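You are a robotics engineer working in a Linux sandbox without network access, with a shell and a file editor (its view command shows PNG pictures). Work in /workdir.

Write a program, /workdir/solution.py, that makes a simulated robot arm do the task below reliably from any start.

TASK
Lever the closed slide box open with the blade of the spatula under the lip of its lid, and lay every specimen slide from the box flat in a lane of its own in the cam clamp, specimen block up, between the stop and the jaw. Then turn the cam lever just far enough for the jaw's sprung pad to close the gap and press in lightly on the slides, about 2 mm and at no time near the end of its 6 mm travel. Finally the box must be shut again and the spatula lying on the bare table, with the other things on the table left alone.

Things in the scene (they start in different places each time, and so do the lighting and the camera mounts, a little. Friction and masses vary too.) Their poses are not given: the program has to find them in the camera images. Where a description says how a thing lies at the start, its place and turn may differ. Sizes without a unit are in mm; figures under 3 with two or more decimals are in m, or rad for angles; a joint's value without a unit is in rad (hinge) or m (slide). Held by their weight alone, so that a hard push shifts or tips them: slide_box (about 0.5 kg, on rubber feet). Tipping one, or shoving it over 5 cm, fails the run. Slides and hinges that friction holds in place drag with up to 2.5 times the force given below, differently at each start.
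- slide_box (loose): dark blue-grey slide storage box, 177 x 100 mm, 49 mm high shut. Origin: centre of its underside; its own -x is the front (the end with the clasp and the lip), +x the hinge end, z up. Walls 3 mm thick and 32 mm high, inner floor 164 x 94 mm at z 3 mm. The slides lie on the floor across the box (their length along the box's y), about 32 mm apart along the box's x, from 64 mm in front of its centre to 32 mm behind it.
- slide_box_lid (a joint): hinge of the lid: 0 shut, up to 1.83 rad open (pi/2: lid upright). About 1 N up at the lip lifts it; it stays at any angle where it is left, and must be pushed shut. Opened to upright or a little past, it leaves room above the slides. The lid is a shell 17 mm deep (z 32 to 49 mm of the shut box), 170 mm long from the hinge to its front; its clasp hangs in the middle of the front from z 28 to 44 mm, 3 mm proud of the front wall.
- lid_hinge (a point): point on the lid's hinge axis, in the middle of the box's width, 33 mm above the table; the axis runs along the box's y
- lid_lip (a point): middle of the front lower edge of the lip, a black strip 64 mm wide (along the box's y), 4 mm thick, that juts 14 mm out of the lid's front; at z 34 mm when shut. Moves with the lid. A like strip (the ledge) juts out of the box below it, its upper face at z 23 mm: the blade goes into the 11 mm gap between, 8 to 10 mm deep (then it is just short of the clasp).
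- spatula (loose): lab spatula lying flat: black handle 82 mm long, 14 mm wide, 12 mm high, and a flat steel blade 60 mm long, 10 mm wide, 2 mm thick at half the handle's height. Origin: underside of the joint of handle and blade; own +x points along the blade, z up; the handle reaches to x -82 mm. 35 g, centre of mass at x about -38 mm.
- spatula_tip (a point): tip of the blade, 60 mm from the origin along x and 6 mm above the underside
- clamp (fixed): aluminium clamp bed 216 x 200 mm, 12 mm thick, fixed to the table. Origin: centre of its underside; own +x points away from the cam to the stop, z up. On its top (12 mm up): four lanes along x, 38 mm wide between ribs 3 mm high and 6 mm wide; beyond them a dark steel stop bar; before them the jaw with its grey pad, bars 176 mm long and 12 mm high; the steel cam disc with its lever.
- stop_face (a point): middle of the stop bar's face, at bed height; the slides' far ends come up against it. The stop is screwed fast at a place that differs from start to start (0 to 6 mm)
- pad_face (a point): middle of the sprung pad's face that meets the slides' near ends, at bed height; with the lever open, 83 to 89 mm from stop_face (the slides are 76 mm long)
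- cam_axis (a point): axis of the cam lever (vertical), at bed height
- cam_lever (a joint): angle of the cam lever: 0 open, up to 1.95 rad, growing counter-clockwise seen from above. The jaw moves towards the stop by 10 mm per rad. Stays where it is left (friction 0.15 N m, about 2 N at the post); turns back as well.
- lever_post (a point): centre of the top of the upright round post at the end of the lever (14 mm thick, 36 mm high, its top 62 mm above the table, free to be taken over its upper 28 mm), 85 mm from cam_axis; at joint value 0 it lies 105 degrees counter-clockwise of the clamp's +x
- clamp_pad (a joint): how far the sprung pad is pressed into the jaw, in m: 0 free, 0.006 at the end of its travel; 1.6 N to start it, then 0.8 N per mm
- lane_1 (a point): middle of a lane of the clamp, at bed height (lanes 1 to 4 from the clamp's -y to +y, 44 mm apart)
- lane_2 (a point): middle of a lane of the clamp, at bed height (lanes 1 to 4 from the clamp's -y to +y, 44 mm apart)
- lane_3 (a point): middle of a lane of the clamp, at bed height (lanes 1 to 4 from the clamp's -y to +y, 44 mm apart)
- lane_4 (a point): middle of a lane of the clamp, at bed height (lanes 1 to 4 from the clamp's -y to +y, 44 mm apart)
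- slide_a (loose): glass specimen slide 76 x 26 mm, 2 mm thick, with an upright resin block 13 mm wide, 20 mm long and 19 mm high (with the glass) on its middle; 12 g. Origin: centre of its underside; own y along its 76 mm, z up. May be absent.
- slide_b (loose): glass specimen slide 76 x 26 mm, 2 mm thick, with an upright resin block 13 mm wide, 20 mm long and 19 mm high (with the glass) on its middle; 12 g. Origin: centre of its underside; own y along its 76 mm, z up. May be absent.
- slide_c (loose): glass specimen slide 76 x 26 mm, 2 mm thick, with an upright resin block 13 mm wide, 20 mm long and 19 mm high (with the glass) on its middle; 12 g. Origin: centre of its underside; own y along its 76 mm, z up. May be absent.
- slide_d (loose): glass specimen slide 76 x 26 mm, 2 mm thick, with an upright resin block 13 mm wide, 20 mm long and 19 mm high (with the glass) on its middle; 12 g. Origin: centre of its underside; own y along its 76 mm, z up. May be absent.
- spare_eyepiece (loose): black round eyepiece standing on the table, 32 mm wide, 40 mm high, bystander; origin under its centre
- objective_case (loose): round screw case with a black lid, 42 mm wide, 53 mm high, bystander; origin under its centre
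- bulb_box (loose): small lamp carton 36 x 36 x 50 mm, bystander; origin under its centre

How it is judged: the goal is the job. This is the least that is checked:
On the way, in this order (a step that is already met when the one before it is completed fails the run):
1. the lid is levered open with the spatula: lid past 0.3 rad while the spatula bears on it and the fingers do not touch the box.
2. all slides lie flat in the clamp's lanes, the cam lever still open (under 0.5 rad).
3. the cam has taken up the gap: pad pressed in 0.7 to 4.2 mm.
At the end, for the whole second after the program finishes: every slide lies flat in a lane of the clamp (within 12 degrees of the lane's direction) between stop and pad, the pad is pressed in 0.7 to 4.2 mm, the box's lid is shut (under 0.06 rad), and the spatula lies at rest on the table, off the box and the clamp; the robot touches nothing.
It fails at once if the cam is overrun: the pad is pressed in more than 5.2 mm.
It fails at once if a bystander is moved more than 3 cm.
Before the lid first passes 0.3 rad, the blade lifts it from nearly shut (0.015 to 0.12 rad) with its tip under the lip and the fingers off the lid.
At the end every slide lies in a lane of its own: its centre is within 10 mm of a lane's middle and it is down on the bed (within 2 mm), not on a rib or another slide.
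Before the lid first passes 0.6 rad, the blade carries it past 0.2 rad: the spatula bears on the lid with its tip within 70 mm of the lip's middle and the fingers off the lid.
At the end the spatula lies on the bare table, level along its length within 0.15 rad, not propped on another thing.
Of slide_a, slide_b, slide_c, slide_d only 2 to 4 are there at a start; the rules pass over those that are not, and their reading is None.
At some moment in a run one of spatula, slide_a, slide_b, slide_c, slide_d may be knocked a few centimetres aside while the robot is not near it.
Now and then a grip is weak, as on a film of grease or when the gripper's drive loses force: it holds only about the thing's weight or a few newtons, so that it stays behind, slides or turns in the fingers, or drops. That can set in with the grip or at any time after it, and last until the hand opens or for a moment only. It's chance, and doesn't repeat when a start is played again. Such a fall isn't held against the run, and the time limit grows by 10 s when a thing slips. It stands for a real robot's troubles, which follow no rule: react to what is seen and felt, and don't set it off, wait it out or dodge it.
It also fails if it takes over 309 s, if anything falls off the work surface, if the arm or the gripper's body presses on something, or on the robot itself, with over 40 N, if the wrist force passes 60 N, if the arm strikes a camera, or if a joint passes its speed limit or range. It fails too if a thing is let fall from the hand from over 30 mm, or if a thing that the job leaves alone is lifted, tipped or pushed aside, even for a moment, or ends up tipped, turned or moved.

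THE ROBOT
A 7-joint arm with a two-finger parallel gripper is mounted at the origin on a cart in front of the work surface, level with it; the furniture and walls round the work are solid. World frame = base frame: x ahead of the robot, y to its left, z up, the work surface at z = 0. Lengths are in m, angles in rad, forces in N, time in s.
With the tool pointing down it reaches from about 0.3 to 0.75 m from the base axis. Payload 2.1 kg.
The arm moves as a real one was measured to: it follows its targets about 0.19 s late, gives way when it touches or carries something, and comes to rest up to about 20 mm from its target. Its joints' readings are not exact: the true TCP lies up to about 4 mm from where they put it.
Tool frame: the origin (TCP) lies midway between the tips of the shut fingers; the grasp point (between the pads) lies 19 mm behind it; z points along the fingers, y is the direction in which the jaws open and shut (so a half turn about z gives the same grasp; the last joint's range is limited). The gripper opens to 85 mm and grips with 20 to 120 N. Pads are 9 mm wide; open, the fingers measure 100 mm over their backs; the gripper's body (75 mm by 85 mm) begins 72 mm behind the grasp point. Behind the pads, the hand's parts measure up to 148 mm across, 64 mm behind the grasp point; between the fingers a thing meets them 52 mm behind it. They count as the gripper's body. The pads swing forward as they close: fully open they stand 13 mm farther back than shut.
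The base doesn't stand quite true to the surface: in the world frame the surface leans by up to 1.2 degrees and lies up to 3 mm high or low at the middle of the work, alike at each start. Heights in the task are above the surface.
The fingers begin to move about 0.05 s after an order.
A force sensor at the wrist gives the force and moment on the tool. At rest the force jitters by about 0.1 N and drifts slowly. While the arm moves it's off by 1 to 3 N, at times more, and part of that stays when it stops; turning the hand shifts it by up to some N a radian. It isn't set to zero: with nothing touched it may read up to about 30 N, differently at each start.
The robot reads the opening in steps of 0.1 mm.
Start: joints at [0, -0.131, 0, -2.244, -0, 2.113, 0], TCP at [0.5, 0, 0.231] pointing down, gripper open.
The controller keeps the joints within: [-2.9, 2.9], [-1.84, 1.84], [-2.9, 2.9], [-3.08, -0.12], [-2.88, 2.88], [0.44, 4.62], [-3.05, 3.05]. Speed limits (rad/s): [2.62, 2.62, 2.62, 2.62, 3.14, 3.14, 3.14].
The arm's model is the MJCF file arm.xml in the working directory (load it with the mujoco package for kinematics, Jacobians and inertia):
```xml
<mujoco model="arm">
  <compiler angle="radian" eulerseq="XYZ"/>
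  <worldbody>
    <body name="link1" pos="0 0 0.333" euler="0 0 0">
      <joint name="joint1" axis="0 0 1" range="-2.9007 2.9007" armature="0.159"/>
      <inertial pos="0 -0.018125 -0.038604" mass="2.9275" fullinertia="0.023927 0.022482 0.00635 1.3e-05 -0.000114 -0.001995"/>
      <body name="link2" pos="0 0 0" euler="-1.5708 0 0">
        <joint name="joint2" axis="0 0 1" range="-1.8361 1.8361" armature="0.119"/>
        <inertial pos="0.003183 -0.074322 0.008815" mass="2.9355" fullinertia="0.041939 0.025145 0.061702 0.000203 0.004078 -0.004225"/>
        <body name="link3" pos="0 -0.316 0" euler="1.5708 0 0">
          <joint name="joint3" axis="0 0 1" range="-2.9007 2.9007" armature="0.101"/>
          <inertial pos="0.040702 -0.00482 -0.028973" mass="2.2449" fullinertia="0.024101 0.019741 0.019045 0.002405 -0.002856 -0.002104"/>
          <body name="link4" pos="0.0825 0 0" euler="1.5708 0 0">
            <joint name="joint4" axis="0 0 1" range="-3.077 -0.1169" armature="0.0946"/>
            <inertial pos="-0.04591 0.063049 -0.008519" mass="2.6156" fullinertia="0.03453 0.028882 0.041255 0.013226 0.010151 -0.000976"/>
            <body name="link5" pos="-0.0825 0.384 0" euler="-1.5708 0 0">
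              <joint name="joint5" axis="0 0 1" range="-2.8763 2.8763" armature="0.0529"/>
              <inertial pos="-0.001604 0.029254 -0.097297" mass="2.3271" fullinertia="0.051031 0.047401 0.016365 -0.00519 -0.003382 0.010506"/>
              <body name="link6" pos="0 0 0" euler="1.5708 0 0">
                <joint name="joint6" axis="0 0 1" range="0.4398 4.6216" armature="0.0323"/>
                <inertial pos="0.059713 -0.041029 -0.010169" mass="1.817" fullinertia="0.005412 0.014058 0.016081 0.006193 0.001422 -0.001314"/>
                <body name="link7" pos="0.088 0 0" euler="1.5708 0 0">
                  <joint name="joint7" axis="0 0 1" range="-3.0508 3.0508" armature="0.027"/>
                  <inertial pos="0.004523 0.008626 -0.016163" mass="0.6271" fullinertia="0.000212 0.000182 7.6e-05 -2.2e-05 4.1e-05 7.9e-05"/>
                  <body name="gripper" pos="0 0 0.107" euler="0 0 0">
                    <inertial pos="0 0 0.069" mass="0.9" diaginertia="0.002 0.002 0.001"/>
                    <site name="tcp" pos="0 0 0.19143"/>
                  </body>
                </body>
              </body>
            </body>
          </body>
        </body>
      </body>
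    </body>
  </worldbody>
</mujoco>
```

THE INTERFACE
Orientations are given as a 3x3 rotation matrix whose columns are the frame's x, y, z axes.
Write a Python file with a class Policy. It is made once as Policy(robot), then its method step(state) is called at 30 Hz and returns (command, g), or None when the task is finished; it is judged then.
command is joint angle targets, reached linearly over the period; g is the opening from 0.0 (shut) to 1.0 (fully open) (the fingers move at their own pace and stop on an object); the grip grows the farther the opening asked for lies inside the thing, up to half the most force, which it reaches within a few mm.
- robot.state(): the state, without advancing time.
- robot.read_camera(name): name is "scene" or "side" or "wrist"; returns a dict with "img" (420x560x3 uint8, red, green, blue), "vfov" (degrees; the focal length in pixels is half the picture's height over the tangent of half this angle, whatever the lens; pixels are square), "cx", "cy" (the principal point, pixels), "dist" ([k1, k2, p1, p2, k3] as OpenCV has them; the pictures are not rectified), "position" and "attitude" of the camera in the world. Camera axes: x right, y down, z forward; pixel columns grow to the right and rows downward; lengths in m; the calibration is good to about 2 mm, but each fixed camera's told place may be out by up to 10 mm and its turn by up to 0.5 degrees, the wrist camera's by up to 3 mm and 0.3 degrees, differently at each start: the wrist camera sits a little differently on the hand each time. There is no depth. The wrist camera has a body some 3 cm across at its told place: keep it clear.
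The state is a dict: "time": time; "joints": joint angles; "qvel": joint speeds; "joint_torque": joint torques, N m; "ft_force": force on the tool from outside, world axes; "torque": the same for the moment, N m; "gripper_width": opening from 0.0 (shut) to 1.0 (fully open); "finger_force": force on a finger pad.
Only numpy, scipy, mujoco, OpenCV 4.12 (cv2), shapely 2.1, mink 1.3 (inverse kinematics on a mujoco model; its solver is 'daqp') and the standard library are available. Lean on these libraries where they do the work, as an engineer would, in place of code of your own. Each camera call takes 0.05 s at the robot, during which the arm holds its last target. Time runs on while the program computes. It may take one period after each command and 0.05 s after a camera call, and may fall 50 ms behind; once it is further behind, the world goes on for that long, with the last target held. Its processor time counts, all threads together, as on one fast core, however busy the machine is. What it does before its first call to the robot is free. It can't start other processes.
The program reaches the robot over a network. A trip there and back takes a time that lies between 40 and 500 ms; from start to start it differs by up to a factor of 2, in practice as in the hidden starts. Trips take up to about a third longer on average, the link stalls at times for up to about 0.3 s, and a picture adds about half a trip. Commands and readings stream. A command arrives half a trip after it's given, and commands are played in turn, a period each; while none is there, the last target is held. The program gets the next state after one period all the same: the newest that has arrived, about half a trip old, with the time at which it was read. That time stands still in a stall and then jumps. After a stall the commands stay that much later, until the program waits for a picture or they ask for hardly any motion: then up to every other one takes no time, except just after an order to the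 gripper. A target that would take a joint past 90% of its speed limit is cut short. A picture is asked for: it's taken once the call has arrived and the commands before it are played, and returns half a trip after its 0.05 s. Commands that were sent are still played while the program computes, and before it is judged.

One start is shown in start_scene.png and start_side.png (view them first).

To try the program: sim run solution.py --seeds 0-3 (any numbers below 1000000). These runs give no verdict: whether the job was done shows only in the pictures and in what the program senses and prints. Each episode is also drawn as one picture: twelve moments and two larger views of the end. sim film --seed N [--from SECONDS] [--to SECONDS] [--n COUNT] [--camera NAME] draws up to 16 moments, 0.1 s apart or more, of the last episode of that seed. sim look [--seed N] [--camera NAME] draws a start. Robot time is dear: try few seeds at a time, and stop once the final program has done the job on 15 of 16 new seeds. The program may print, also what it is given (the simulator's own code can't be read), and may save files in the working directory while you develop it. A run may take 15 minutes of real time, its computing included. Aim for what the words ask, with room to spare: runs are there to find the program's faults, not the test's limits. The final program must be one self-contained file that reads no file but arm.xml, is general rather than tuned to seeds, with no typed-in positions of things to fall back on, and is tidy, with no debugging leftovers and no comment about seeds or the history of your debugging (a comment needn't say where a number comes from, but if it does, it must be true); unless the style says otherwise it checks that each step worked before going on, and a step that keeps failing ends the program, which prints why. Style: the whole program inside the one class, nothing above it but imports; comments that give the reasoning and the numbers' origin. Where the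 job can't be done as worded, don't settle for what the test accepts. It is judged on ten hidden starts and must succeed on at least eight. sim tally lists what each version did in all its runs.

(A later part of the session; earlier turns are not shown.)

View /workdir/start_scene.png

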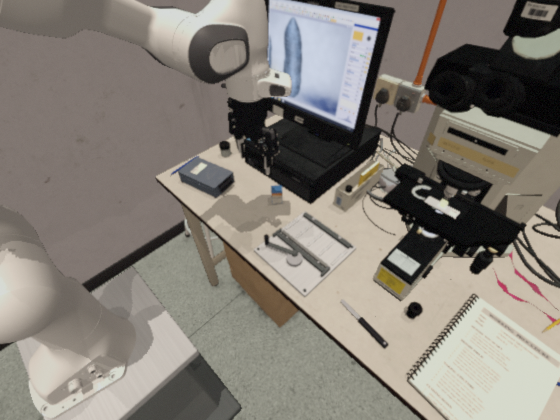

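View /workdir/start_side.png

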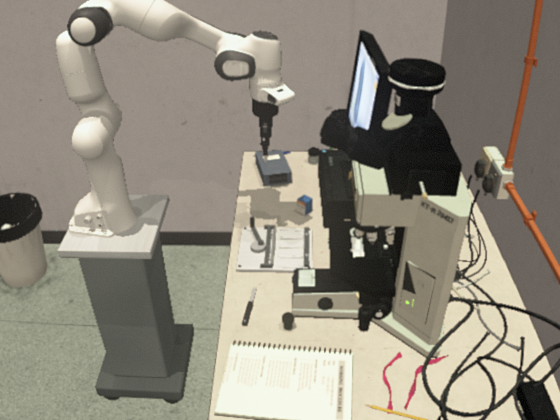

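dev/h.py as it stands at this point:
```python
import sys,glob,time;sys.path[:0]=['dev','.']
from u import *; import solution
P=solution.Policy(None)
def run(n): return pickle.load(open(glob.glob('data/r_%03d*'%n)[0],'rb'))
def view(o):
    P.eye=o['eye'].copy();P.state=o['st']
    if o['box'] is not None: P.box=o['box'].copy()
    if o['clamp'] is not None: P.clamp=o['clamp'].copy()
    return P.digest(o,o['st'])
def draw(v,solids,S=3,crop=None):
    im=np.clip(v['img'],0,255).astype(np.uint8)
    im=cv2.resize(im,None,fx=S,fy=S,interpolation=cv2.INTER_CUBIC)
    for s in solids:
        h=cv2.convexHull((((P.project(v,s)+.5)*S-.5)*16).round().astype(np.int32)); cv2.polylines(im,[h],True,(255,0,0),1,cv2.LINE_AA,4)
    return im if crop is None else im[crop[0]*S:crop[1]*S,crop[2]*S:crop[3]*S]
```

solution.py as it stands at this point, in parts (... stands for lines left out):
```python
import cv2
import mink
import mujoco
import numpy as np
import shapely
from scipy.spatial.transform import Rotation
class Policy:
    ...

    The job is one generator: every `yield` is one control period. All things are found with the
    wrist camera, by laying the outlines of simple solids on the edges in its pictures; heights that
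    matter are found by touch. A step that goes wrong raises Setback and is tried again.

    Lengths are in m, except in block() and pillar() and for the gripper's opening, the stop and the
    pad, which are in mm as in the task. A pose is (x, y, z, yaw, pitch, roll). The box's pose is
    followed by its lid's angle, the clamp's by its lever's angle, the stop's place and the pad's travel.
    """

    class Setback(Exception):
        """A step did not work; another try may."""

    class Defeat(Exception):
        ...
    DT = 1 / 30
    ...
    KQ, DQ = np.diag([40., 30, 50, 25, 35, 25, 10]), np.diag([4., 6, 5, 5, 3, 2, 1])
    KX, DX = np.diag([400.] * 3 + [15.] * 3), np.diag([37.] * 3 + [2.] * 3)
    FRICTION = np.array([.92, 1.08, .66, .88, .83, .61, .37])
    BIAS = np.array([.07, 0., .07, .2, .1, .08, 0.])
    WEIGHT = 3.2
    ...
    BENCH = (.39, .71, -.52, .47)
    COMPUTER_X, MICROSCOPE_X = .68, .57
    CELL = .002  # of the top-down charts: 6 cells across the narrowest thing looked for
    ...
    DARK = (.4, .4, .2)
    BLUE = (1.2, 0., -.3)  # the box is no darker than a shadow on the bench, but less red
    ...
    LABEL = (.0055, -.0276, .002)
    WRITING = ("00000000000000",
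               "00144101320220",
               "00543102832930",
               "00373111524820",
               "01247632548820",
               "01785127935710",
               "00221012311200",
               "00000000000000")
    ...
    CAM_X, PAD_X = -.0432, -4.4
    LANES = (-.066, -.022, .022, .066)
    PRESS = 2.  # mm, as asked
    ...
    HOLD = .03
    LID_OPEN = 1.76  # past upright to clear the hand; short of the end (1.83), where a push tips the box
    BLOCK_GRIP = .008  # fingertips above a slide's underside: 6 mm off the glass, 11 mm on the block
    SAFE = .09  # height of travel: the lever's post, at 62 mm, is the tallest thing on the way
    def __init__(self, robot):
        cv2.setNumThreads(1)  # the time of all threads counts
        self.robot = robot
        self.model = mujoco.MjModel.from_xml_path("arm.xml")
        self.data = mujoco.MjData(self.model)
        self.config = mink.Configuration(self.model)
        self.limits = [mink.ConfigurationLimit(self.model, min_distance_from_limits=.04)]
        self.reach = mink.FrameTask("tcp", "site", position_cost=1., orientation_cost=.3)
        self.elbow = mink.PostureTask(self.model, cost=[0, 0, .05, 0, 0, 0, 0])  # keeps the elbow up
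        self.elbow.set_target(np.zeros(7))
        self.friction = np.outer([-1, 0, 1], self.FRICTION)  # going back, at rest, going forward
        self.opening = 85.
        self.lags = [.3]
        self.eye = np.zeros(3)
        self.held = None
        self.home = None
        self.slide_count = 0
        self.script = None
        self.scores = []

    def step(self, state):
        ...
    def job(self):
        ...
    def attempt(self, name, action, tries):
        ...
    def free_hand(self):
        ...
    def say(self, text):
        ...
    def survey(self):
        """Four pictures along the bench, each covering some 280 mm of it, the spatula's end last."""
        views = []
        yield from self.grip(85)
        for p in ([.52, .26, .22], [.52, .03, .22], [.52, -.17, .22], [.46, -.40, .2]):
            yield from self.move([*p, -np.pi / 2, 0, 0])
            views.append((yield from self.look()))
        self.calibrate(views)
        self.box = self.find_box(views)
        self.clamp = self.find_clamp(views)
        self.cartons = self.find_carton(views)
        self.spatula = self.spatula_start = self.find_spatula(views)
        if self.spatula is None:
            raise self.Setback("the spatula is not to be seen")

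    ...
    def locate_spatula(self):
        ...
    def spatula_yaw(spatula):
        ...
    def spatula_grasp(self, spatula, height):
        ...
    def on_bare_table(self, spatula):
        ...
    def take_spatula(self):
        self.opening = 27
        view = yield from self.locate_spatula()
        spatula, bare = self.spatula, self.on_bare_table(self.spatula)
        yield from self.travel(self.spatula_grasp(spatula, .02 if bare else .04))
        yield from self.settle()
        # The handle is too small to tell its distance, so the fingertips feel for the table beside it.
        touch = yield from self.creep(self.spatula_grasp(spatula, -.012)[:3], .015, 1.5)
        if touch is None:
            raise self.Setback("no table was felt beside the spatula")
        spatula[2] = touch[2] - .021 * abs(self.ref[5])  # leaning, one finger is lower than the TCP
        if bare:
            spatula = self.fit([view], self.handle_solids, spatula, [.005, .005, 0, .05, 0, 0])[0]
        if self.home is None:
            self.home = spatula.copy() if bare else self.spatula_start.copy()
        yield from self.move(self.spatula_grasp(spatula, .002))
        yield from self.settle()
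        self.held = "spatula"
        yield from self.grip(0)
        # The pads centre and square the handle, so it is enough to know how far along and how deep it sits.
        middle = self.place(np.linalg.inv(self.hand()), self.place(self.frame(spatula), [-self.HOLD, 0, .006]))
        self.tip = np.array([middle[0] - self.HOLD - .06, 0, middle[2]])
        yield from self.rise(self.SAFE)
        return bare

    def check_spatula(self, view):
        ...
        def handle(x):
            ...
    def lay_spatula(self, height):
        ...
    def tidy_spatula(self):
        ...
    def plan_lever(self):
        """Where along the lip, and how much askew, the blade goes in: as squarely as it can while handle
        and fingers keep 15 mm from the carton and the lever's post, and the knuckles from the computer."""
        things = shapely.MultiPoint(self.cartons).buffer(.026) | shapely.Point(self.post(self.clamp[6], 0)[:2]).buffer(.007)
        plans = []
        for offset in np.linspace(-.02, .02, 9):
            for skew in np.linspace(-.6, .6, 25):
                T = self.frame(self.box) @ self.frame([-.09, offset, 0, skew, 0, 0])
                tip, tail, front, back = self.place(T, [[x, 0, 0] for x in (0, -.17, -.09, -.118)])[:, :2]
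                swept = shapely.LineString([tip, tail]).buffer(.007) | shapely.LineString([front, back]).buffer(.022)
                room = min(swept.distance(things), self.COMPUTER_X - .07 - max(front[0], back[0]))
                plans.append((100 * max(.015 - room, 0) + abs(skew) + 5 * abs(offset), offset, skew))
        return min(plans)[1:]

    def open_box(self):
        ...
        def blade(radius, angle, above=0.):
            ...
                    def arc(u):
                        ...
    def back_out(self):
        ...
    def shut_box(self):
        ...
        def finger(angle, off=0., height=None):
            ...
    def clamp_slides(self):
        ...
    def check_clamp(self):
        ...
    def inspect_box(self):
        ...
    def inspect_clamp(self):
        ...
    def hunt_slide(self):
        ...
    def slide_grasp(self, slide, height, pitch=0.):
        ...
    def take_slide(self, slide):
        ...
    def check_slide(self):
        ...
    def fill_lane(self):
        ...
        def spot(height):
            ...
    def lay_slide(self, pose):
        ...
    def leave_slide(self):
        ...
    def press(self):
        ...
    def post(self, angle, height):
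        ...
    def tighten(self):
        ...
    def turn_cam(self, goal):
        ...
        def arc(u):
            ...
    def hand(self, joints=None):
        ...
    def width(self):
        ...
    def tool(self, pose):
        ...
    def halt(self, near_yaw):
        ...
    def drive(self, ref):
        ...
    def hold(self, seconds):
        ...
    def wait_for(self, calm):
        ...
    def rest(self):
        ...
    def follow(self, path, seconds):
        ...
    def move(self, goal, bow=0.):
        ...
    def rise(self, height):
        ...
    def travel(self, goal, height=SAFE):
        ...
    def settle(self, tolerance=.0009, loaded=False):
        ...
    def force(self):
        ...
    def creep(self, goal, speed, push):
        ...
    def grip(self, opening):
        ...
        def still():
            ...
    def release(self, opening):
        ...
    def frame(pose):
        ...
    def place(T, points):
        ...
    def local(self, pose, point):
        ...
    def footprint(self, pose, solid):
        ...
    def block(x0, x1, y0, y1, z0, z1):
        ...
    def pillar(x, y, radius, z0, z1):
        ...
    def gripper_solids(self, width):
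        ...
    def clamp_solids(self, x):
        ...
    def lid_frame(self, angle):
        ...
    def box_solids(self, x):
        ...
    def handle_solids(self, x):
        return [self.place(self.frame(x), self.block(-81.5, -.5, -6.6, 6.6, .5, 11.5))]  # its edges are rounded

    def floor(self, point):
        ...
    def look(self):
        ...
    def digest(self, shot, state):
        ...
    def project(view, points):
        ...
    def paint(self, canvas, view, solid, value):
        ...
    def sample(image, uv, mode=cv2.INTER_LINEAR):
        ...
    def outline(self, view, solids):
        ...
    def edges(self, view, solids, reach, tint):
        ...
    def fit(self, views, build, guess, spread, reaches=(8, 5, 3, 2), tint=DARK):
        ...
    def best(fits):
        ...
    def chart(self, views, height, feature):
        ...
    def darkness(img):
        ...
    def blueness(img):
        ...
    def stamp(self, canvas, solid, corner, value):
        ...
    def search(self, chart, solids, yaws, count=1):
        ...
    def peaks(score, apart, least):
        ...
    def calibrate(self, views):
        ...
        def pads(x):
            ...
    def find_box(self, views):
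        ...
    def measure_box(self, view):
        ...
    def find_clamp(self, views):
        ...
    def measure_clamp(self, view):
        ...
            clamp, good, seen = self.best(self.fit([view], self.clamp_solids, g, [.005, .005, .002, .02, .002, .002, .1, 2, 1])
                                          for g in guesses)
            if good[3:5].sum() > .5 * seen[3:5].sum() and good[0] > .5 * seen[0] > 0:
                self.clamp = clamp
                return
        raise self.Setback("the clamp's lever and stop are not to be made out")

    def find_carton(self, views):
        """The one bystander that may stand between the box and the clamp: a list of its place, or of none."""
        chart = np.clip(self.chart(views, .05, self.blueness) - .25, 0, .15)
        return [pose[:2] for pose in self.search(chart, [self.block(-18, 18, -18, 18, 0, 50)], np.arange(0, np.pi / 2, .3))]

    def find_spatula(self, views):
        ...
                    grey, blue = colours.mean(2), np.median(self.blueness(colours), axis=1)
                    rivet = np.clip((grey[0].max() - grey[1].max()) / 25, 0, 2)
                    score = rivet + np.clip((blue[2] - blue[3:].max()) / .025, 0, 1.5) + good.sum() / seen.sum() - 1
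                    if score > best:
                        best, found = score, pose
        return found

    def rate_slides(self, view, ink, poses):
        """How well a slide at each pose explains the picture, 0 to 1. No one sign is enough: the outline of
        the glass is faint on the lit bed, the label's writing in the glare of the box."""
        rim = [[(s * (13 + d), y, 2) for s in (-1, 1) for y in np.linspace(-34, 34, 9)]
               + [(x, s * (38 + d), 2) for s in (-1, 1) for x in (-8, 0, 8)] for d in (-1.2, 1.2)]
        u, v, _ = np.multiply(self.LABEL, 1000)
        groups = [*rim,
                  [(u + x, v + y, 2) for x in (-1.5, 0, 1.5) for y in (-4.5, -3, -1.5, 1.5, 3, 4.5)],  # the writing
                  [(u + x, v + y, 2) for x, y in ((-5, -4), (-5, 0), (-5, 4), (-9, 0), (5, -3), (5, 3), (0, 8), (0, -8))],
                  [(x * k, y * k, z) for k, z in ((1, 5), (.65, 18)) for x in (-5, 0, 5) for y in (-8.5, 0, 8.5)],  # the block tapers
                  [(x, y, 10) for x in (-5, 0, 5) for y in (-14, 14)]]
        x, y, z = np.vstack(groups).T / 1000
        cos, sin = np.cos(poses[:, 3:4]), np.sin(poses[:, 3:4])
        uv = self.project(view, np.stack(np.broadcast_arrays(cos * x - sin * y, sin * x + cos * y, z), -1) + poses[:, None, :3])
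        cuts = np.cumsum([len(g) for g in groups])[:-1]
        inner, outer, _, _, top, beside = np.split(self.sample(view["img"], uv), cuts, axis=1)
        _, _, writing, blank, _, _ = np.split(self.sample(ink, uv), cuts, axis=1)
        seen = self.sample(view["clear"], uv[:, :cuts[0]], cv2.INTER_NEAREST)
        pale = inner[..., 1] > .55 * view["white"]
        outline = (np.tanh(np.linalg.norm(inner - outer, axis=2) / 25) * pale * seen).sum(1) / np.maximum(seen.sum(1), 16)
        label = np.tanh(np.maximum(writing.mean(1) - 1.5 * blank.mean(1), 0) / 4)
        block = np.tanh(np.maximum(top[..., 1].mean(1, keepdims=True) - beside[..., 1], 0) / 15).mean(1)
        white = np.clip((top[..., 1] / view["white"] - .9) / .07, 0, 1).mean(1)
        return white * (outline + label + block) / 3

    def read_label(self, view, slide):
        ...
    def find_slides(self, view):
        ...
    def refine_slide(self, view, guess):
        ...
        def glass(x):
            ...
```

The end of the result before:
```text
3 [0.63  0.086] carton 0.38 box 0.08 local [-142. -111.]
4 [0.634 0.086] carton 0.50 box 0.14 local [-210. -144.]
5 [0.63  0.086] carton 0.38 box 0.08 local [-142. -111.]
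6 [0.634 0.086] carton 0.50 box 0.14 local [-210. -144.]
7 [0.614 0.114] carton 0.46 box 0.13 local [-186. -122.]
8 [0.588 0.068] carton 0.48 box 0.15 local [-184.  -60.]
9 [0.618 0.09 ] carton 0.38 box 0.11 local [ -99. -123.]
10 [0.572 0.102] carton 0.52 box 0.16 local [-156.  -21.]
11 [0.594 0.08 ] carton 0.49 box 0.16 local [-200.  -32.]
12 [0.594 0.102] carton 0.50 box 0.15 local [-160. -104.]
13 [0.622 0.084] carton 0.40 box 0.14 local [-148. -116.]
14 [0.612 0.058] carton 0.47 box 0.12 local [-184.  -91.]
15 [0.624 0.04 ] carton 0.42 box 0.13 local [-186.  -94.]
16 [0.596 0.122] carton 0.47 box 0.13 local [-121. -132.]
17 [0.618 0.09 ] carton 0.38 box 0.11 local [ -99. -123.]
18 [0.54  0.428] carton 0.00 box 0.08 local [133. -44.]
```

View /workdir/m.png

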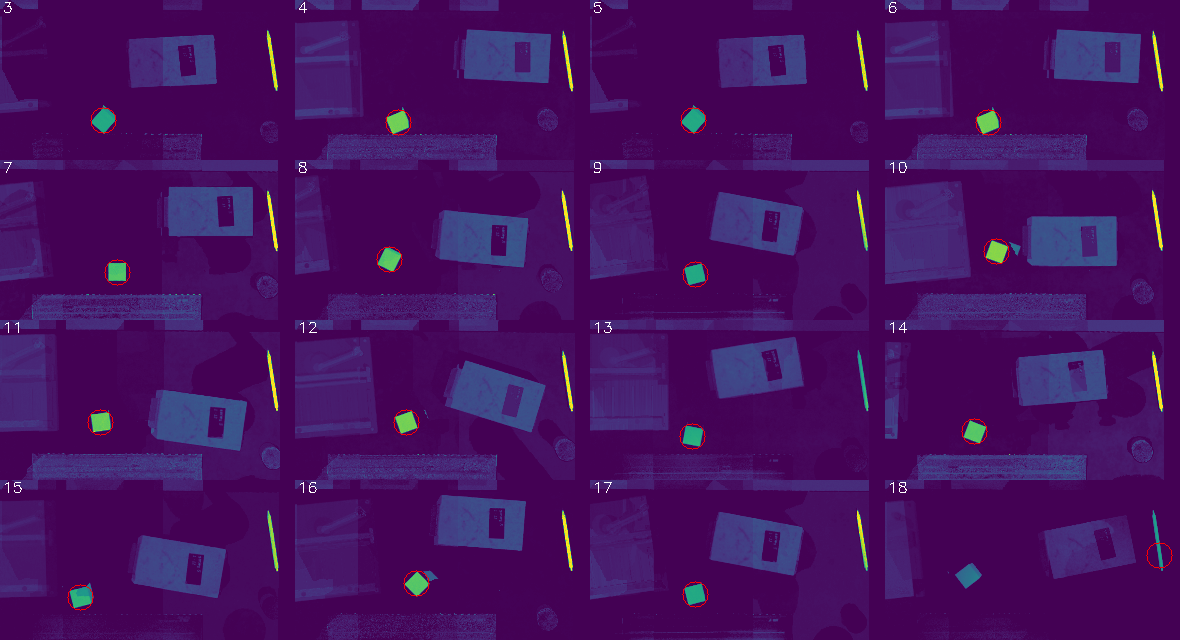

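```bash
cd /workdir && python - <<'E'
s=open('solution.py').read()
def rep(a,b):
    global s
    assert s.count(a)==1,a
    s=s.replace(a,b)
a=s.index("    def find_carton");b=s.index("    def rate_slides")
s=s[:a]+'''    def find_bystanders(self, views):
        """The places of the two that the fingers come near: the blue carton in front of the box, and the
        black eyepiece at the spatula's end of the bench."""
        blue = np.clip(self.chart(views, .05, self.blueness), 0, .25)
        self.stamp(blue, self.place(self.frame(self.box), self.block(-90, 200, -60, 60, 0, 0)), self.BENCH[::2], 0)
        dark = self.chart(views[-1:], .04, self.darkness)
        found = (self.search(blue, [self.block(-18, 18, -18, 18, 0, 50)], np.arange(0, np.pi / 2, .3))
                 + self.search(dark, [self.pillar(0, 0, 16, 0, 40)], [0]))
        return [pose[:2] for pose in found]

    def find_spatula(self, views):
        """A dark bar of the handle's size, told from other bars, and its ends from each other, by the bright
        rivet near its tail and by the steel blade, a line that is bluer than the bench beside it."""
        chart = self.chart(views, .01, self.darkness)
        for solid in self.clamp_solids(self.clamp):
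            self.stamp(chart, solid, self.BENCH[::2], 0)
        spots = np.array([[(x, y, 12) for x in (-76.5, -75, -73.5) for y in (-1.5, 0, 1.5)],
                          [(x, 0, 12) for x in np.linspace(-66, -10, 9)],
                          *([(x, y, 7) for x in np.linspace(8, 48, 9)] for y in (-11, 11, -2, -1, 0, 1, 2))]) / 1000
        best, found = 1., None
        for guess in self.search(chart, [self.block(-41, 41, -6, 6, 0, 12)], np.arange(0, np.pi, .07), 5):
            for yaw in (guess[3], guess[3] - np.pi):
                start = [guess[0] + .041 * np.cos(yaw), guess[1] + .041 * np.sin(yaw), self.floor(guess), yaw, 0, 0]
                pose, good, seen = self.fit(views, self.handle_solids, start, [.01, .01, 0, .1, 0, 0])
                for view in views:
                    uv = self.project(view, self.place(self.frame(pose), spots))
                    if good.sum() < .6 * seen.sum() or not self.sample(view["clear"], uv[:2], cv2.INTER_NEAREST).all():
                        continue
                    colours = self.sample(view["img"], uv)
                    grey, blue = colours.mean(2), np.median(self.blueness(colours), axis=1)
                    rivet = np.clip((grey[0].max() - grey[1].max()) / 25, 0, 2)  # hidden if it lies on its side
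                    steel = np.clip((blue[4:].max() - blue[2:4].max()) / .025, 0, 1)
                    line = np.median(np.abs(grey[4:, None] - grey[2:4]).min(1).max(0))
                    pale = np.median(grey[4:]) > 2 * np.median(grey[1])
                    score = rivet + pale * (steel + min(line / 15, 1)) + good.sum() / seen.sum() - 1
                    self.cands.append((score, rivet, steel, line, pale, good.sum() / seen.sum(), *pose[[0, 1, 3]]))
                    if score > best:
                        best, found = score, pose
        return found

'''+s[b:]
rep("self.scores = []","self.scores, self.cands = [], []")
rep("self.cartons = self.find_carton(views)","self.bystanders = self.find_bystanders(views)")
s=s.replace("self.cartons","self.bystanders")
open('solution.py','w').write(s)
t=open('dev/tail.py').read().replace("s.cartons","np.round(s.bystanders, 3).tolist()");open('dev/tail.py','w').write(t)
E
cat > dev/t13.py <<'E'
from h import *
np.set_printoptions(precision=2,suppress=True,linewidth=200)
def show(tag,vs):
    P.cands=[];P.find_spatula(vs);c=sorted(P.cands,reverse=True)
    o=[x for x in c if np.hypot(x[6]-c[0][6],x[7]-c[0][7])>.01]
    print(tag,np.array(c[0]) if c else None,' next',np.array(o[0]) if o else None)
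for n in range(3,19):
    pics=run(n)[1];vs=[view(o) for o in pics[:4]];v=view(pics[4])
    for w in vs: w['p']=w['p']+w['hand'][:3,:3]@pics[4]['eye']
    print(n,'bys',np.round(P.find_bystanders(vs),3).tolist())
    show('  survey',vs);show('  close ',[v])
    if n in(15,17,18):
        k={15:7,17:6,18:7}[n]
        show('  lost-close',[view(pics[k])]);show('  lost',[view(o) for o in pics[k+1:k+5]])
E
python dev/t13.py
```

```text
3 bys [[0.63, 0.086], [0.536, -0.388]]
  survey [ 3.4   2.    1.    6.05  1.    1.    0.46 -0.39  1.63]  next [ 0.82  1.07  0.   22.32  0.    0.75  0.57  0.45  0.15]
  close  [ 3.19  2.    1.    3.22  1.    0.98  0.46 -0.39  1.63]  next [ 0.03  0.    0.    0.79  1.    0.98  0.46 -0.47 -1.51]
4 bys [[0.634, 0.086], [0.54, -0.45]]
  survey [ 3.92  2.    1.   17.13  1.    0.92  0.51 -0.31  1.79]  next [ 0.05  0.    0.    1.92  1.    0.92  0.53 -0.39 -1.35]
  close  [ 3.96  2.    1.   15.09  1.    0.96  0.51 -0.31  1.79]  next [ 0.05  0.16  0.    1.37  1.    0.8   0.59 -0.36  3.1 ]
5 bys [[0.63, 0.086], [0.536, -0.388]]
  survey [ 3.4   2.    1.    6.05  1.    1.    0.46 -0.39  1.63]  next [ 0.82  1.07  0.   22.32  0.    0.75  0.57  0.45  0.15]
  close  [ 3.22  2.    1.    3.47  1.    0.99  0.46 -0.39  1.63]  next [ 0.06  0.    0.    1.07  1.    0.99  0.46 -0.47 -1.51]
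6 bys [[0.634, 0.086], [0.54, -0.45]]
  survey [ 3.92  2.    1.   17.13  1.    0.92  0.51 -0.31  1.79]  next [ 0.05  0.    0.    1.92  1.    0.92  0.53 -0.39 -1.35]
  close  [ 3.96  2.    1.   15.17  1.    0.96  0.51 -0.31  1.79]  next [ 0.04  0.    0.01  1.01  1.    0.96  0.53 -0.39 -1.35]
7 bys [[0.612, 0.114], [0.51, -0.426]]
  survey [ 3.98  2.    1.   30.03  1.    0.98  0.46 -0.34  1.55]  next [ 0.12  0.    0.02  1.68  1.    0.98  0.46 -0.42 -1.6 ]
  close  [ 4.    2.    1.   26.51  1.    1.    0.46 -0.34  1.55]  next [ 0.21  0.    0.05  2.34  1.    1.    0.46 -0.42 -1.59]
8 bys [[0.588, 0.068], [0.568, -0.474]]
  survey [ 3.26  2.    1.    3.85  1.    1.    0.51 -0.4   1.48]  next [  1.64   2.     1.   139.69   0.     0.64   0.49   0.43  -2.99]
  close  [ 3.51  2.    1.    8.73  1.    0.93  0.51 -0.4   1.48]  next [ 0.06  0.    0.03  1.4   1.    0.93  0.51 -0.48 -1.66]
9 bys [[0.618, 0.09], [0.502, -0.41]]
  survey [ 3.96  2.    1.   16.55  1.    0.96  0.46 -0.33  1.45]  next [ 1.05  1.39  0.   44.57  0.    0.66  0.57  0.45  0.15]
  close  [ 3.61  2.    1.   10.27  1.    0.93  0.46 -0.33  1.46]  next [ 0.06  0.    0.    2.02  1.    0.93  0.45 -0.41 -1.69]
10 bys [[0.572, 0.102], [0.566, -0.458]]
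  survey [ 3.96  2.    1.   30.48  1.    0.96  0.51 -0.32  1.73]  next [ 0.58  0.85  0.   35.11  0.    0.73  0.57  0.45  0.15]
  close  [ 3.93  2.    1.   19.91  1.    0.93  0.51 -0.32  1.74]  next [ 0.14  0.12  0.02  2.94  1.    0.8   0.59 -0.35  3.11]
11 bys [[0.594, 0.082], [0.598, -0.438]]
  survey [ 3.38  2.    1.    6.73  1.    0.93  0.49 -0.32  1.85]  next [ 0.02  0.    0.02  1.15  1.    0.93  0.51 -0.4  -1.29]
  close  [ 3.38  2.    1.    6.05  1.    0.98  0.49 -0.32  1.85]  next [ 0.05  0.    0.    1.13  1.    0.98  0.51 -0.4  -1.29]
12 bys [[0.594, 0.102], [0.524, -0.45]]
  survey [ 3.91  2.    1.   37.45  1.    0.91  0.43 -0.32  1.79]  next [ 0.07  0.    0.04  1.94  1.    0.91  0.45 -0.4  -1.36]
  close  [ 4.    2.    1.   31.54  1.    1.    0.43 -0.32  1.79]  next [ 0.13  0.    0.05  1.21  1.    1.    0.45 -0.4  -1.35]
13 bys [[0.622, 0.084], [0.598, -0.438]]
  survey [ 3.84  2.    1.   16.46  1.    0.84  0.48 -0.39  1.55]  next [-0.09  0.    0.    1.1   1.    0.84  0.48 -0.47 -1.59]
  close  [ 3.59  2.    1.   10.3   1.    0.9   0.48 -0.39  1.56]  next [ 0.12  0.    0.    3.2   1.    0.9   0.48 -0.47 -1.58]
14 bys [[0.612, 0.058], [0.52, -0.456]]
  survey [ 3.74  2.    1.   11.09  1.    1.    0.45 -0.39  1.45]  next [ 0.97  1.33  0.   22.13  0.    0.64  0.57  0.45  0.15]
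  close  [ 3.98  2.    1.   21.78  1.    0.98  0.45 -0.39  1.45]  next [ 0.16  0.    0.06  1.82  1.    0.98  0.44 -0.47 -1.69]
15 bys [[0.622, 0.042], [0.518, -0.444]]
  survey [ 3.95  2.    1.   22.96  1.    0.95  0.51 -0.31  1.86]  next [ 0.06  0.    0.    1.64  1.    0.95  0.53 -0.39 -1.28]
  close  [ 4.    2.    1.   23.69  1.    1.    0.51 -0.31  1.87]  next [ 0.21  0.    0.06  2.24  1.    1.    0.54 -0.39 -1.28]
  lost-close [ 0.01  0.02  0.05  2.17  1.    0.79  0.59 -0.36 -3.18]  next [-0.21  0.    0.13  2.11  0.    0.79  0.67 -0.36 -0.04]
  lost None  next None
16 bys [[0.598, 0.122], [0.534, -0.404]]
  survey [ 3.97  2.    1.   27.07  1.    0.97  0.47 -0.31  1.38]  next [ 0.2   0.    0.09  2.07  1.    0.97  0.46 -0.39 -1.76]
  close  [ 4.    2.    1.   34.48  1.    1.    0.47 -0.31  1.39]  next [ 0.13  0.    0.    1.94  1.    1.    0.46 -0.39 -1.75]
17 bys [[0.618, 0.09], [0.502, -0.41]]
  survey [ 3.96  2.    1.   16.55  1.    0.96  0.46 -0.33  1.45]  next [ 1.05  1.39  0.   44.57  0.    0.66  0.57  0.45  0.15]
  close  [ 3.57  2.    1.    9.39  1.    0.94  0.46 -0.33  1.46]  next [ 0.14  0.    0.02  2.7   1.    0.94  0.45 -0.41 -1.68]
  lost-close [-0.05  0.    0.11  2.66  1.    0.66  0.61 -0.46  3.07]  next [-0.21  0.13  0.    0.    0.    0.66  0.7  -0.46 -0.07]
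  lost [ 1.83  0.    0.83 44.18  1.    1.    0.5  -0.34  1.28]  next [ 0.13  0.05  0.    1.44  1.    0.98  0.47 -0.42 -1.86]
18 bys [[0.58, 0.046], [0.552, -0.462]]
  survey [ 3.91  2.    1.   33.69  1.    0.91  0.43 -0.39  1.43]  next [-0.01  0.    0.    2.08  1.    0.85  0.42 -0.47 -1.72]
  close  [ 3.33  2.    1.    6.07  1.    0.93  0.44 -0.39  1.43]  next [ 0.11  0.    0.    2.69  1.    0.93  0.42 -0.47 -1.72]
  lost-close None  next None
  lost None  next None
```

```bash
cd /workdir && cat > dev/t14.py <<'E'
from h import *
np.set_printoptions(precision=3,suppress=True,linewidth=200)
ims=[]
for n,ids in ((17,[6]),(18,[8,9,10,11]),(15,[8,9,10,11])):
    pics=run(n)[1];vs=[view(pics[i]) for i in ids]
    chart = P.chart(vs, .01, P.darkness)
    for solid in P.clamp_solids(P.clamp): P.stamp(chart, solid, P.BENCH[::2], 0)
    ims.append(np.uint8(chart*400))
    for g in P.search(chart, [P.block(-41, 41, -6, 6, 0, 12)], np.arange(0, np.pi, .07), 8):
        yaw=g[3];start = [g[0] + .041 * np.cos(yaw), g[1] + .041 * np.sin(yaw), P.floor(g), yaw, 0, 0]
        pose, good, seen = P.fit(vs, P.handle_solids, start, [.01, .01, 0, .1, 0, 0])
        f=lambda x:[P.place(P.frame(x), P.block(-81.5, -.5, -5.6, 5.6, .5, 13.5))]
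        p2, g2, s2 = P.fit(vs, f, start, [.01, .01, 0, .1, 0, 0])
        print(n,g[[0,1,3]],good/seen,seen,g2/s2)
save('m.png',cv2.resize(np.dstack([np.vstack(ims)]*3),None,fx=2,fy=2))
E
python dev/t14.py
```

View /workdir/m.png

```text
17 [ 0.486 -0.376  1.26 ] [0.561] [82] [0.938]
17 [ 0.656 -0.456  3.08 ] [0.662] [80] [0.707]
17 [ 0.652 -0.348  0.   ] [0.397] [73] [0.792]
17 [ 0.618 -0.382  1.54 ] [0.5] [86] [0.488]
17 [ 0.618 -0.42   1.54 ] [0.457] [81] [0.487]
17 [ 0.636 -0.382  1.54 ] [0.46] [87] [0.46]
17 [ 0.494 -0.438  0.77 ] [0.114] [70] [0.145]
17 [ 0.396 -0.302  1.54 ] [0.282] [78] [0.25]
18 [ 0.628 -0.46   3.08 ] [0.545] [55] [0.727]
18 [0.564 0.102 1.54 ] [0.534] [118] [0.88]
18 [ 0.632 -0.36   0.   ] [0.508] [59] [0.81]
18 [ 0.602 -0.422  1.4  ] [0.268] [56] [0.255]
18 [ 0.602 -0.394  1.68 ] [0.263] [57] [0.232]
18 [0.544 0.196 0.21 ] [0.81] [58] [0.526]
18 [ 0.576 -0.468  0.42 ] [0.115] [52] [0.164]
18 [0.702 0.246 1.54 ] [0.231] [65] [0.254]
15 [ 0.684 -0.102  1.89 ] [0.538] [119] [0.664]
15 [ 0.63  -0.458  3.08 ] [0.491] [57] [0.679]
15 [ 0.634 -0.36   0.   ] [0.5] [60] [0.797]
15 [0.556 0.146 3.01 ] [0.347] [98] [0.495]
15 [0.702 0.24  1.61 ] [0.215] [65] [0.215]
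15 [ 0.6   -0.422  1.54 ] [0.482] [56] [0.491]
15 [ 0.604 -0.394  1.68 ] [0.246] [57] [0.214]
15 [ 0.516 -0.442  1.61 ] [0.146] [48] [0.146]
```

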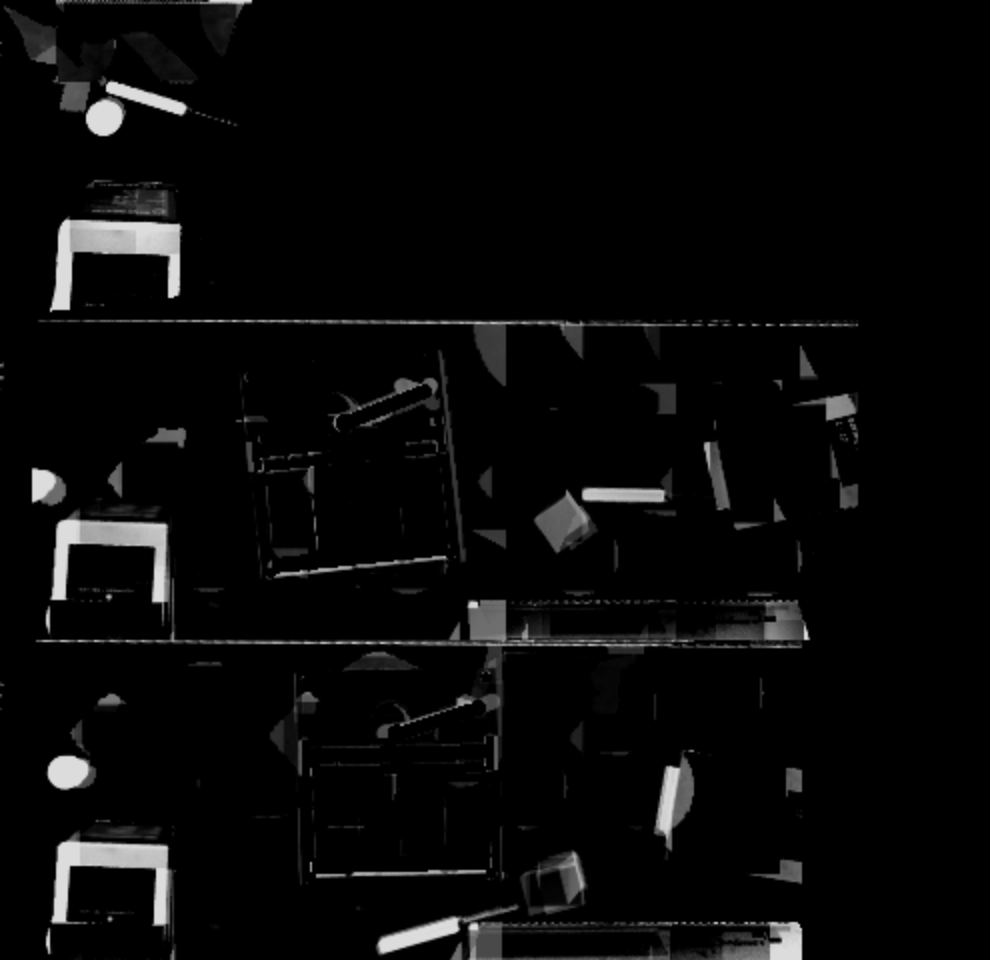

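```bash
cd /workdir && python - <<'E'
s=open('solution.py').read()
def rep(a,b):
    global s
    assert s.count(a)==1,a
    s=s.replace(a,b)
rep("""        return [self.place(self.frame(x), self.block(-81.5, -.5, -6.6, 6.6, .5, 11.5))]  # its edges are rounded""",
"""        \"\"\"Its edges are rounded. On its side it is 2 mm narrower and 2 mm higher.\"\"\"
        return [self.place(self.frame(x), self.block(-81.5, -.5, x[6] - 6.6, 6.6 - x[6], .5, 11.5 + 2 * x[6]))]""")
rep("self.floor(guess), yaw, 0, 0]","self.floor(guess), yaw, 0, 0, 0]")
rep("start, [.01, .01, 0, .1, 0, 0])","start, [.01, .01, 0, .1, 0, 0, .5])")
rep("spatula, [.005, .005, 0, .05, 0, 0])[0]","spatula, [.005, .005, 0, .05, 0, 0, .5])[0]")
rep("""followed by its lid's angle, the clamp's by its lever's angle, the stop's place and the pad's travel.""",
"""followed by its lid's angle; the clamp's by its lever's angle, the stop's place and the pad's travel;
    the spatula's by 0 if it lies flat and 1 if on its side.""")
rep("if good.sum() < .6 * seen.sum() or not self.sample","if good.sum() < .55 * seen.sum() or not self.sample")
rep("score = rivet + pale * (steel + min(line / 15, 1)) + good.sum() / seen.sum() - 1","score = pale * (rivet + steel + min(line / 15, 1)) + good.sum() / seen.sum() - 1")
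rep("best, found = 1., None","best, found = .65, None")
open('solution.py','w').write(s)
E
sed -i 's/print(n,.bys.*$/pass/' dev/t13.py; python dev/t13.py | cut -c1-150
```

```text
  survey [ 3.4   2.    1.    6.01  1.    1.    0.46 -0.39  1.62]  next [ 0.64  0.22  0.    9.35  1.    0.8   0.6  -0.36 -3.18]
  close  [ 3.16  2.    1.    2.69  1.    0.98  0.46 -0.39  1.63]  next [ 0.03  0.    0.    0.76  1.    0.98  0.46 -0.47 -1.52]
  survey [ 3.95  2.    1.   17.17  1.    0.95  0.51 -0.31  1.79]  next [ 0.54  0.12  0.05  8.73  1.    0.8   0.6  -0.36 -3.18]
  close  [ 3.96  2.    1.   15.22  1.    0.96  0.51 -0.31  1.79]  next [ 0.05  0.16  0.    1.42  1.    0.79  0.59 -0.36  3.1 ]
  survey [ 3.4   2.    1.    6.01  1.    1.    0.46 -0.39  1.62]  next [ 0.64  0.22  0.    9.35  1.    0.8   0.6  -0.36 -3.18]
  close  [ 3.22  2.    1.    3.46  1.    0.99  0.46 -0.39  1.63]  next [ 0.06  0.    0.    1.06  1.    0.99  0.46 -0.47 -1.52]
  survey [ 3.95  2.    1.   17.17  1.    0.95  0.51 -0.31  1.79]  next [ 0.54  0.12  0.05  8.73  1.    0.8   0.6  -0.36 -3.18]
  close  [ 3.94  2.    1.   15.43  1.    0.94  0.51 -0.31  1.79]  next [ 0.03  0.15  0.    1.27  1.    0.79  0.59 -0.36  3.1 ]
  survey [ 3.95  2.    1.   29.98  1.    0.95  0.46 -0.34  1.55]  next [ 0.88  0.1   0.   15.33  1.    0.78  0.6  -0.36 -3.18]
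  close  [ 3.98  2.    1.   26.5   1.    0.98  0.46 -0.34  1.55]  next [ 0.17  0.    0.04  2.3   1.    0.98  0.46 -0.42 -1.59]
  survey [ 3.26  2.    1.    3.91  1.    1.    0.51 -0.4   1.48]  next [ 0.41  0.1   0.04  7.11  1.    0.8   0.6  -0.36 -3.18]
  close  [ 3.47  2.    1.    8.46  1.    0.9   0.52 -0.4   1.48]  next [ 0.08  0.    0.08  1.47  1.    0.9   0.51 -0.48 -1.66]
  survey [ 3.96  2.    1.   15.84  1.    0.96  0.46 -0.33  1.45]  next [ 0.61  0.05  0.02 11.26  1.    0.79  0.6  -0.36 -3.18]
  close  [ 3.59  2.    1.    9.9   1.    0.93  0.46 -0.33  1.45]  next [ 0.62  0.    0.   36.56  1.    0.62  0.6  -0.34 -3.15]
  survey [ 3.97  2.    1.   30.53  1.    0.97  0.51 -0.32  1.73]  next [ 0.95  0.    0.37 63.57  1.    0.58  0.6  -0.46  3.04]
  close  [ 3.9   2.    1.   19.9   1.    0.9   0.51 -0.32  1.73]  next [ 0.1   0.12  0.    3.13  1.    0.77  0.59 -0.35  3.1 ]
  survey [ 3.4   2.    1.    6.69  1.    0.96  0.49 -0.32  1.85]  next [ 0.8   0.14  0.   12.8   1.    0.81  0.6  -0.36 -3.18]
  close  [ 3.39  2.    1.    6.39  1.    0.96  0.49 -0.32  1.85]  next [ 0.03  0.08  0.    2.29  1.    0.79  0.6  -0.35 -3.18]
  survey [ 3.91  2.    1.   37.45  1.    0.91  0.43 -0.32  1.79]  next [ 1.    0.2   0.   15.26  1.    0.8   0.6  -0.36 -3.18]
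  close  [ 3.99  2.    1.   31.44  1.    0.99  0.43 -0.32  1.79]  next [ 0.17  0.    0.09  1.39  1.    0.99  0.45 -0.4  -1.35]
  survey [ 3.84  2.    1.   15.68  1.    0.84  0.48 -0.39  1.56]  next [ 0.18  0.    0.    5.74  1.    0.8   0.6  -0.36 -3.18]
  close  [ 3.61  2.    1.   10.28  1.    0.93  0.48 -0.39  1.56]  next [ 0.13  0.    0.    3.26  1.    0.92  0.48 -0.47 -1.58]
  survey [ 3.74  2.    1.   11.07  1.    1.    0.45 -0.39  1.45]  next [ 0.51  0.14  0.16  6.09  1.    0.8   0.6  -0.36 -3.18]
  close  [ 3.98  2.    1.   21.71  1.    0.98  0.45 -0.39  1.45]  next [ 0.16  0.    0.04  2.18  1.    0.98  0.44 -0.47 -1.69]
  survey [ 3.95  2.    1.   22.96  1.    0.95  0.51 -0.31  1.86]  next [ 0.87  0.08  0.   17.12  1.    0.8   0.6  -0.36 -3.18]
  close  [ 3.95  2.    1.   23.79  1.    0.95  0.51 -0.31  1.87]  next [ 0.15  0.    0.06  2.22  1.    0.94  0.54 -0.39 -1.28]
  lost-close [ 0.    0.03  0.05  2.13  1.    0.79  0.59 -0.36 -3.18]  next [-0.21  0.    0.13  2.13  0.    0.79  0.67 -0.36 -0.04]
  lost [ 1.66  0.    1.   78.68  1.    0.66  0.67 -0.06  1.85]  next [ 0.15  0.34  0.    2.26  1.    0.66  0.7  -0.14 -1.29]
  survey [ 3.97  2.    1.   27.06  1.    0.97  0.47 -0.31  1.38]  next [ 0.63  0.13  0.   10.51  1.    0.8   0.6  -0.36 -3.18]
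  close  [ 3.95  2.    1.   34.48  1.    0.95  0.47 -0.31  1.39]  next [ 0.06  0.    0.    1.66  1.    0.95  0.46 -0.39 -1.75]
  survey [ 3.96  2.    1.   15.84  1.    0.96  0.46 -0.33  1.45]  next [ 0.61  0.05  0.02 11.26  1.    0.79  0.6  -0.36 -3.18]
  close  [ 3.51  2.    1.    8.93  1.    0.91  0.46 -0.33  1.45]  next [ 0.35  0.    0.   10.96  1.    0.62  0.6  -0.34 -3.15]
  lost-close [ 1.93  0.    1.   90.19  1.    0.93  0.5  -0.34  1.27]  next [ 0.12  0.03  0.    2.4   1.    0.93  0.47 -0.41 -1.87]
  lost [ 1.52  0.    0.52 39.65  1.    1.    0.5  -0.34  1.27]  next [ 0.14  0.04  0.    1.5   1.    1.    0.47 -0.42 -1.87]
  survey [ 3.94  2.    1.   33.3   1.    0.94  0.43 -0.39  1.42]  next [ 0.09  0.    0.    2.17  1.    0.94  0.42 -0.47 -1.72]
  close  [ 3.29  2.    1.    5.79  1.    0.9   0.43 -0.39  1.43]  next [ 0.09  0.    0.    2.78  1.    0.9   0.42 -0.47 -1.71]
  lost-close [-0.33  0.    0.02  1.55  1.    0.55  0.63 -0.44 -1.61]  next [-0.45  0.32  0.    0.    0.    0.55  0.64 -0.36  1.54]
  lost [ 1.11  0.27  0.   22.12  1.    0.84  0.56  0.06 -1.59]  next [ 0.03  0.06  0.05  1.84  1.    0.81  0.59 -0.36 -3.18]
```

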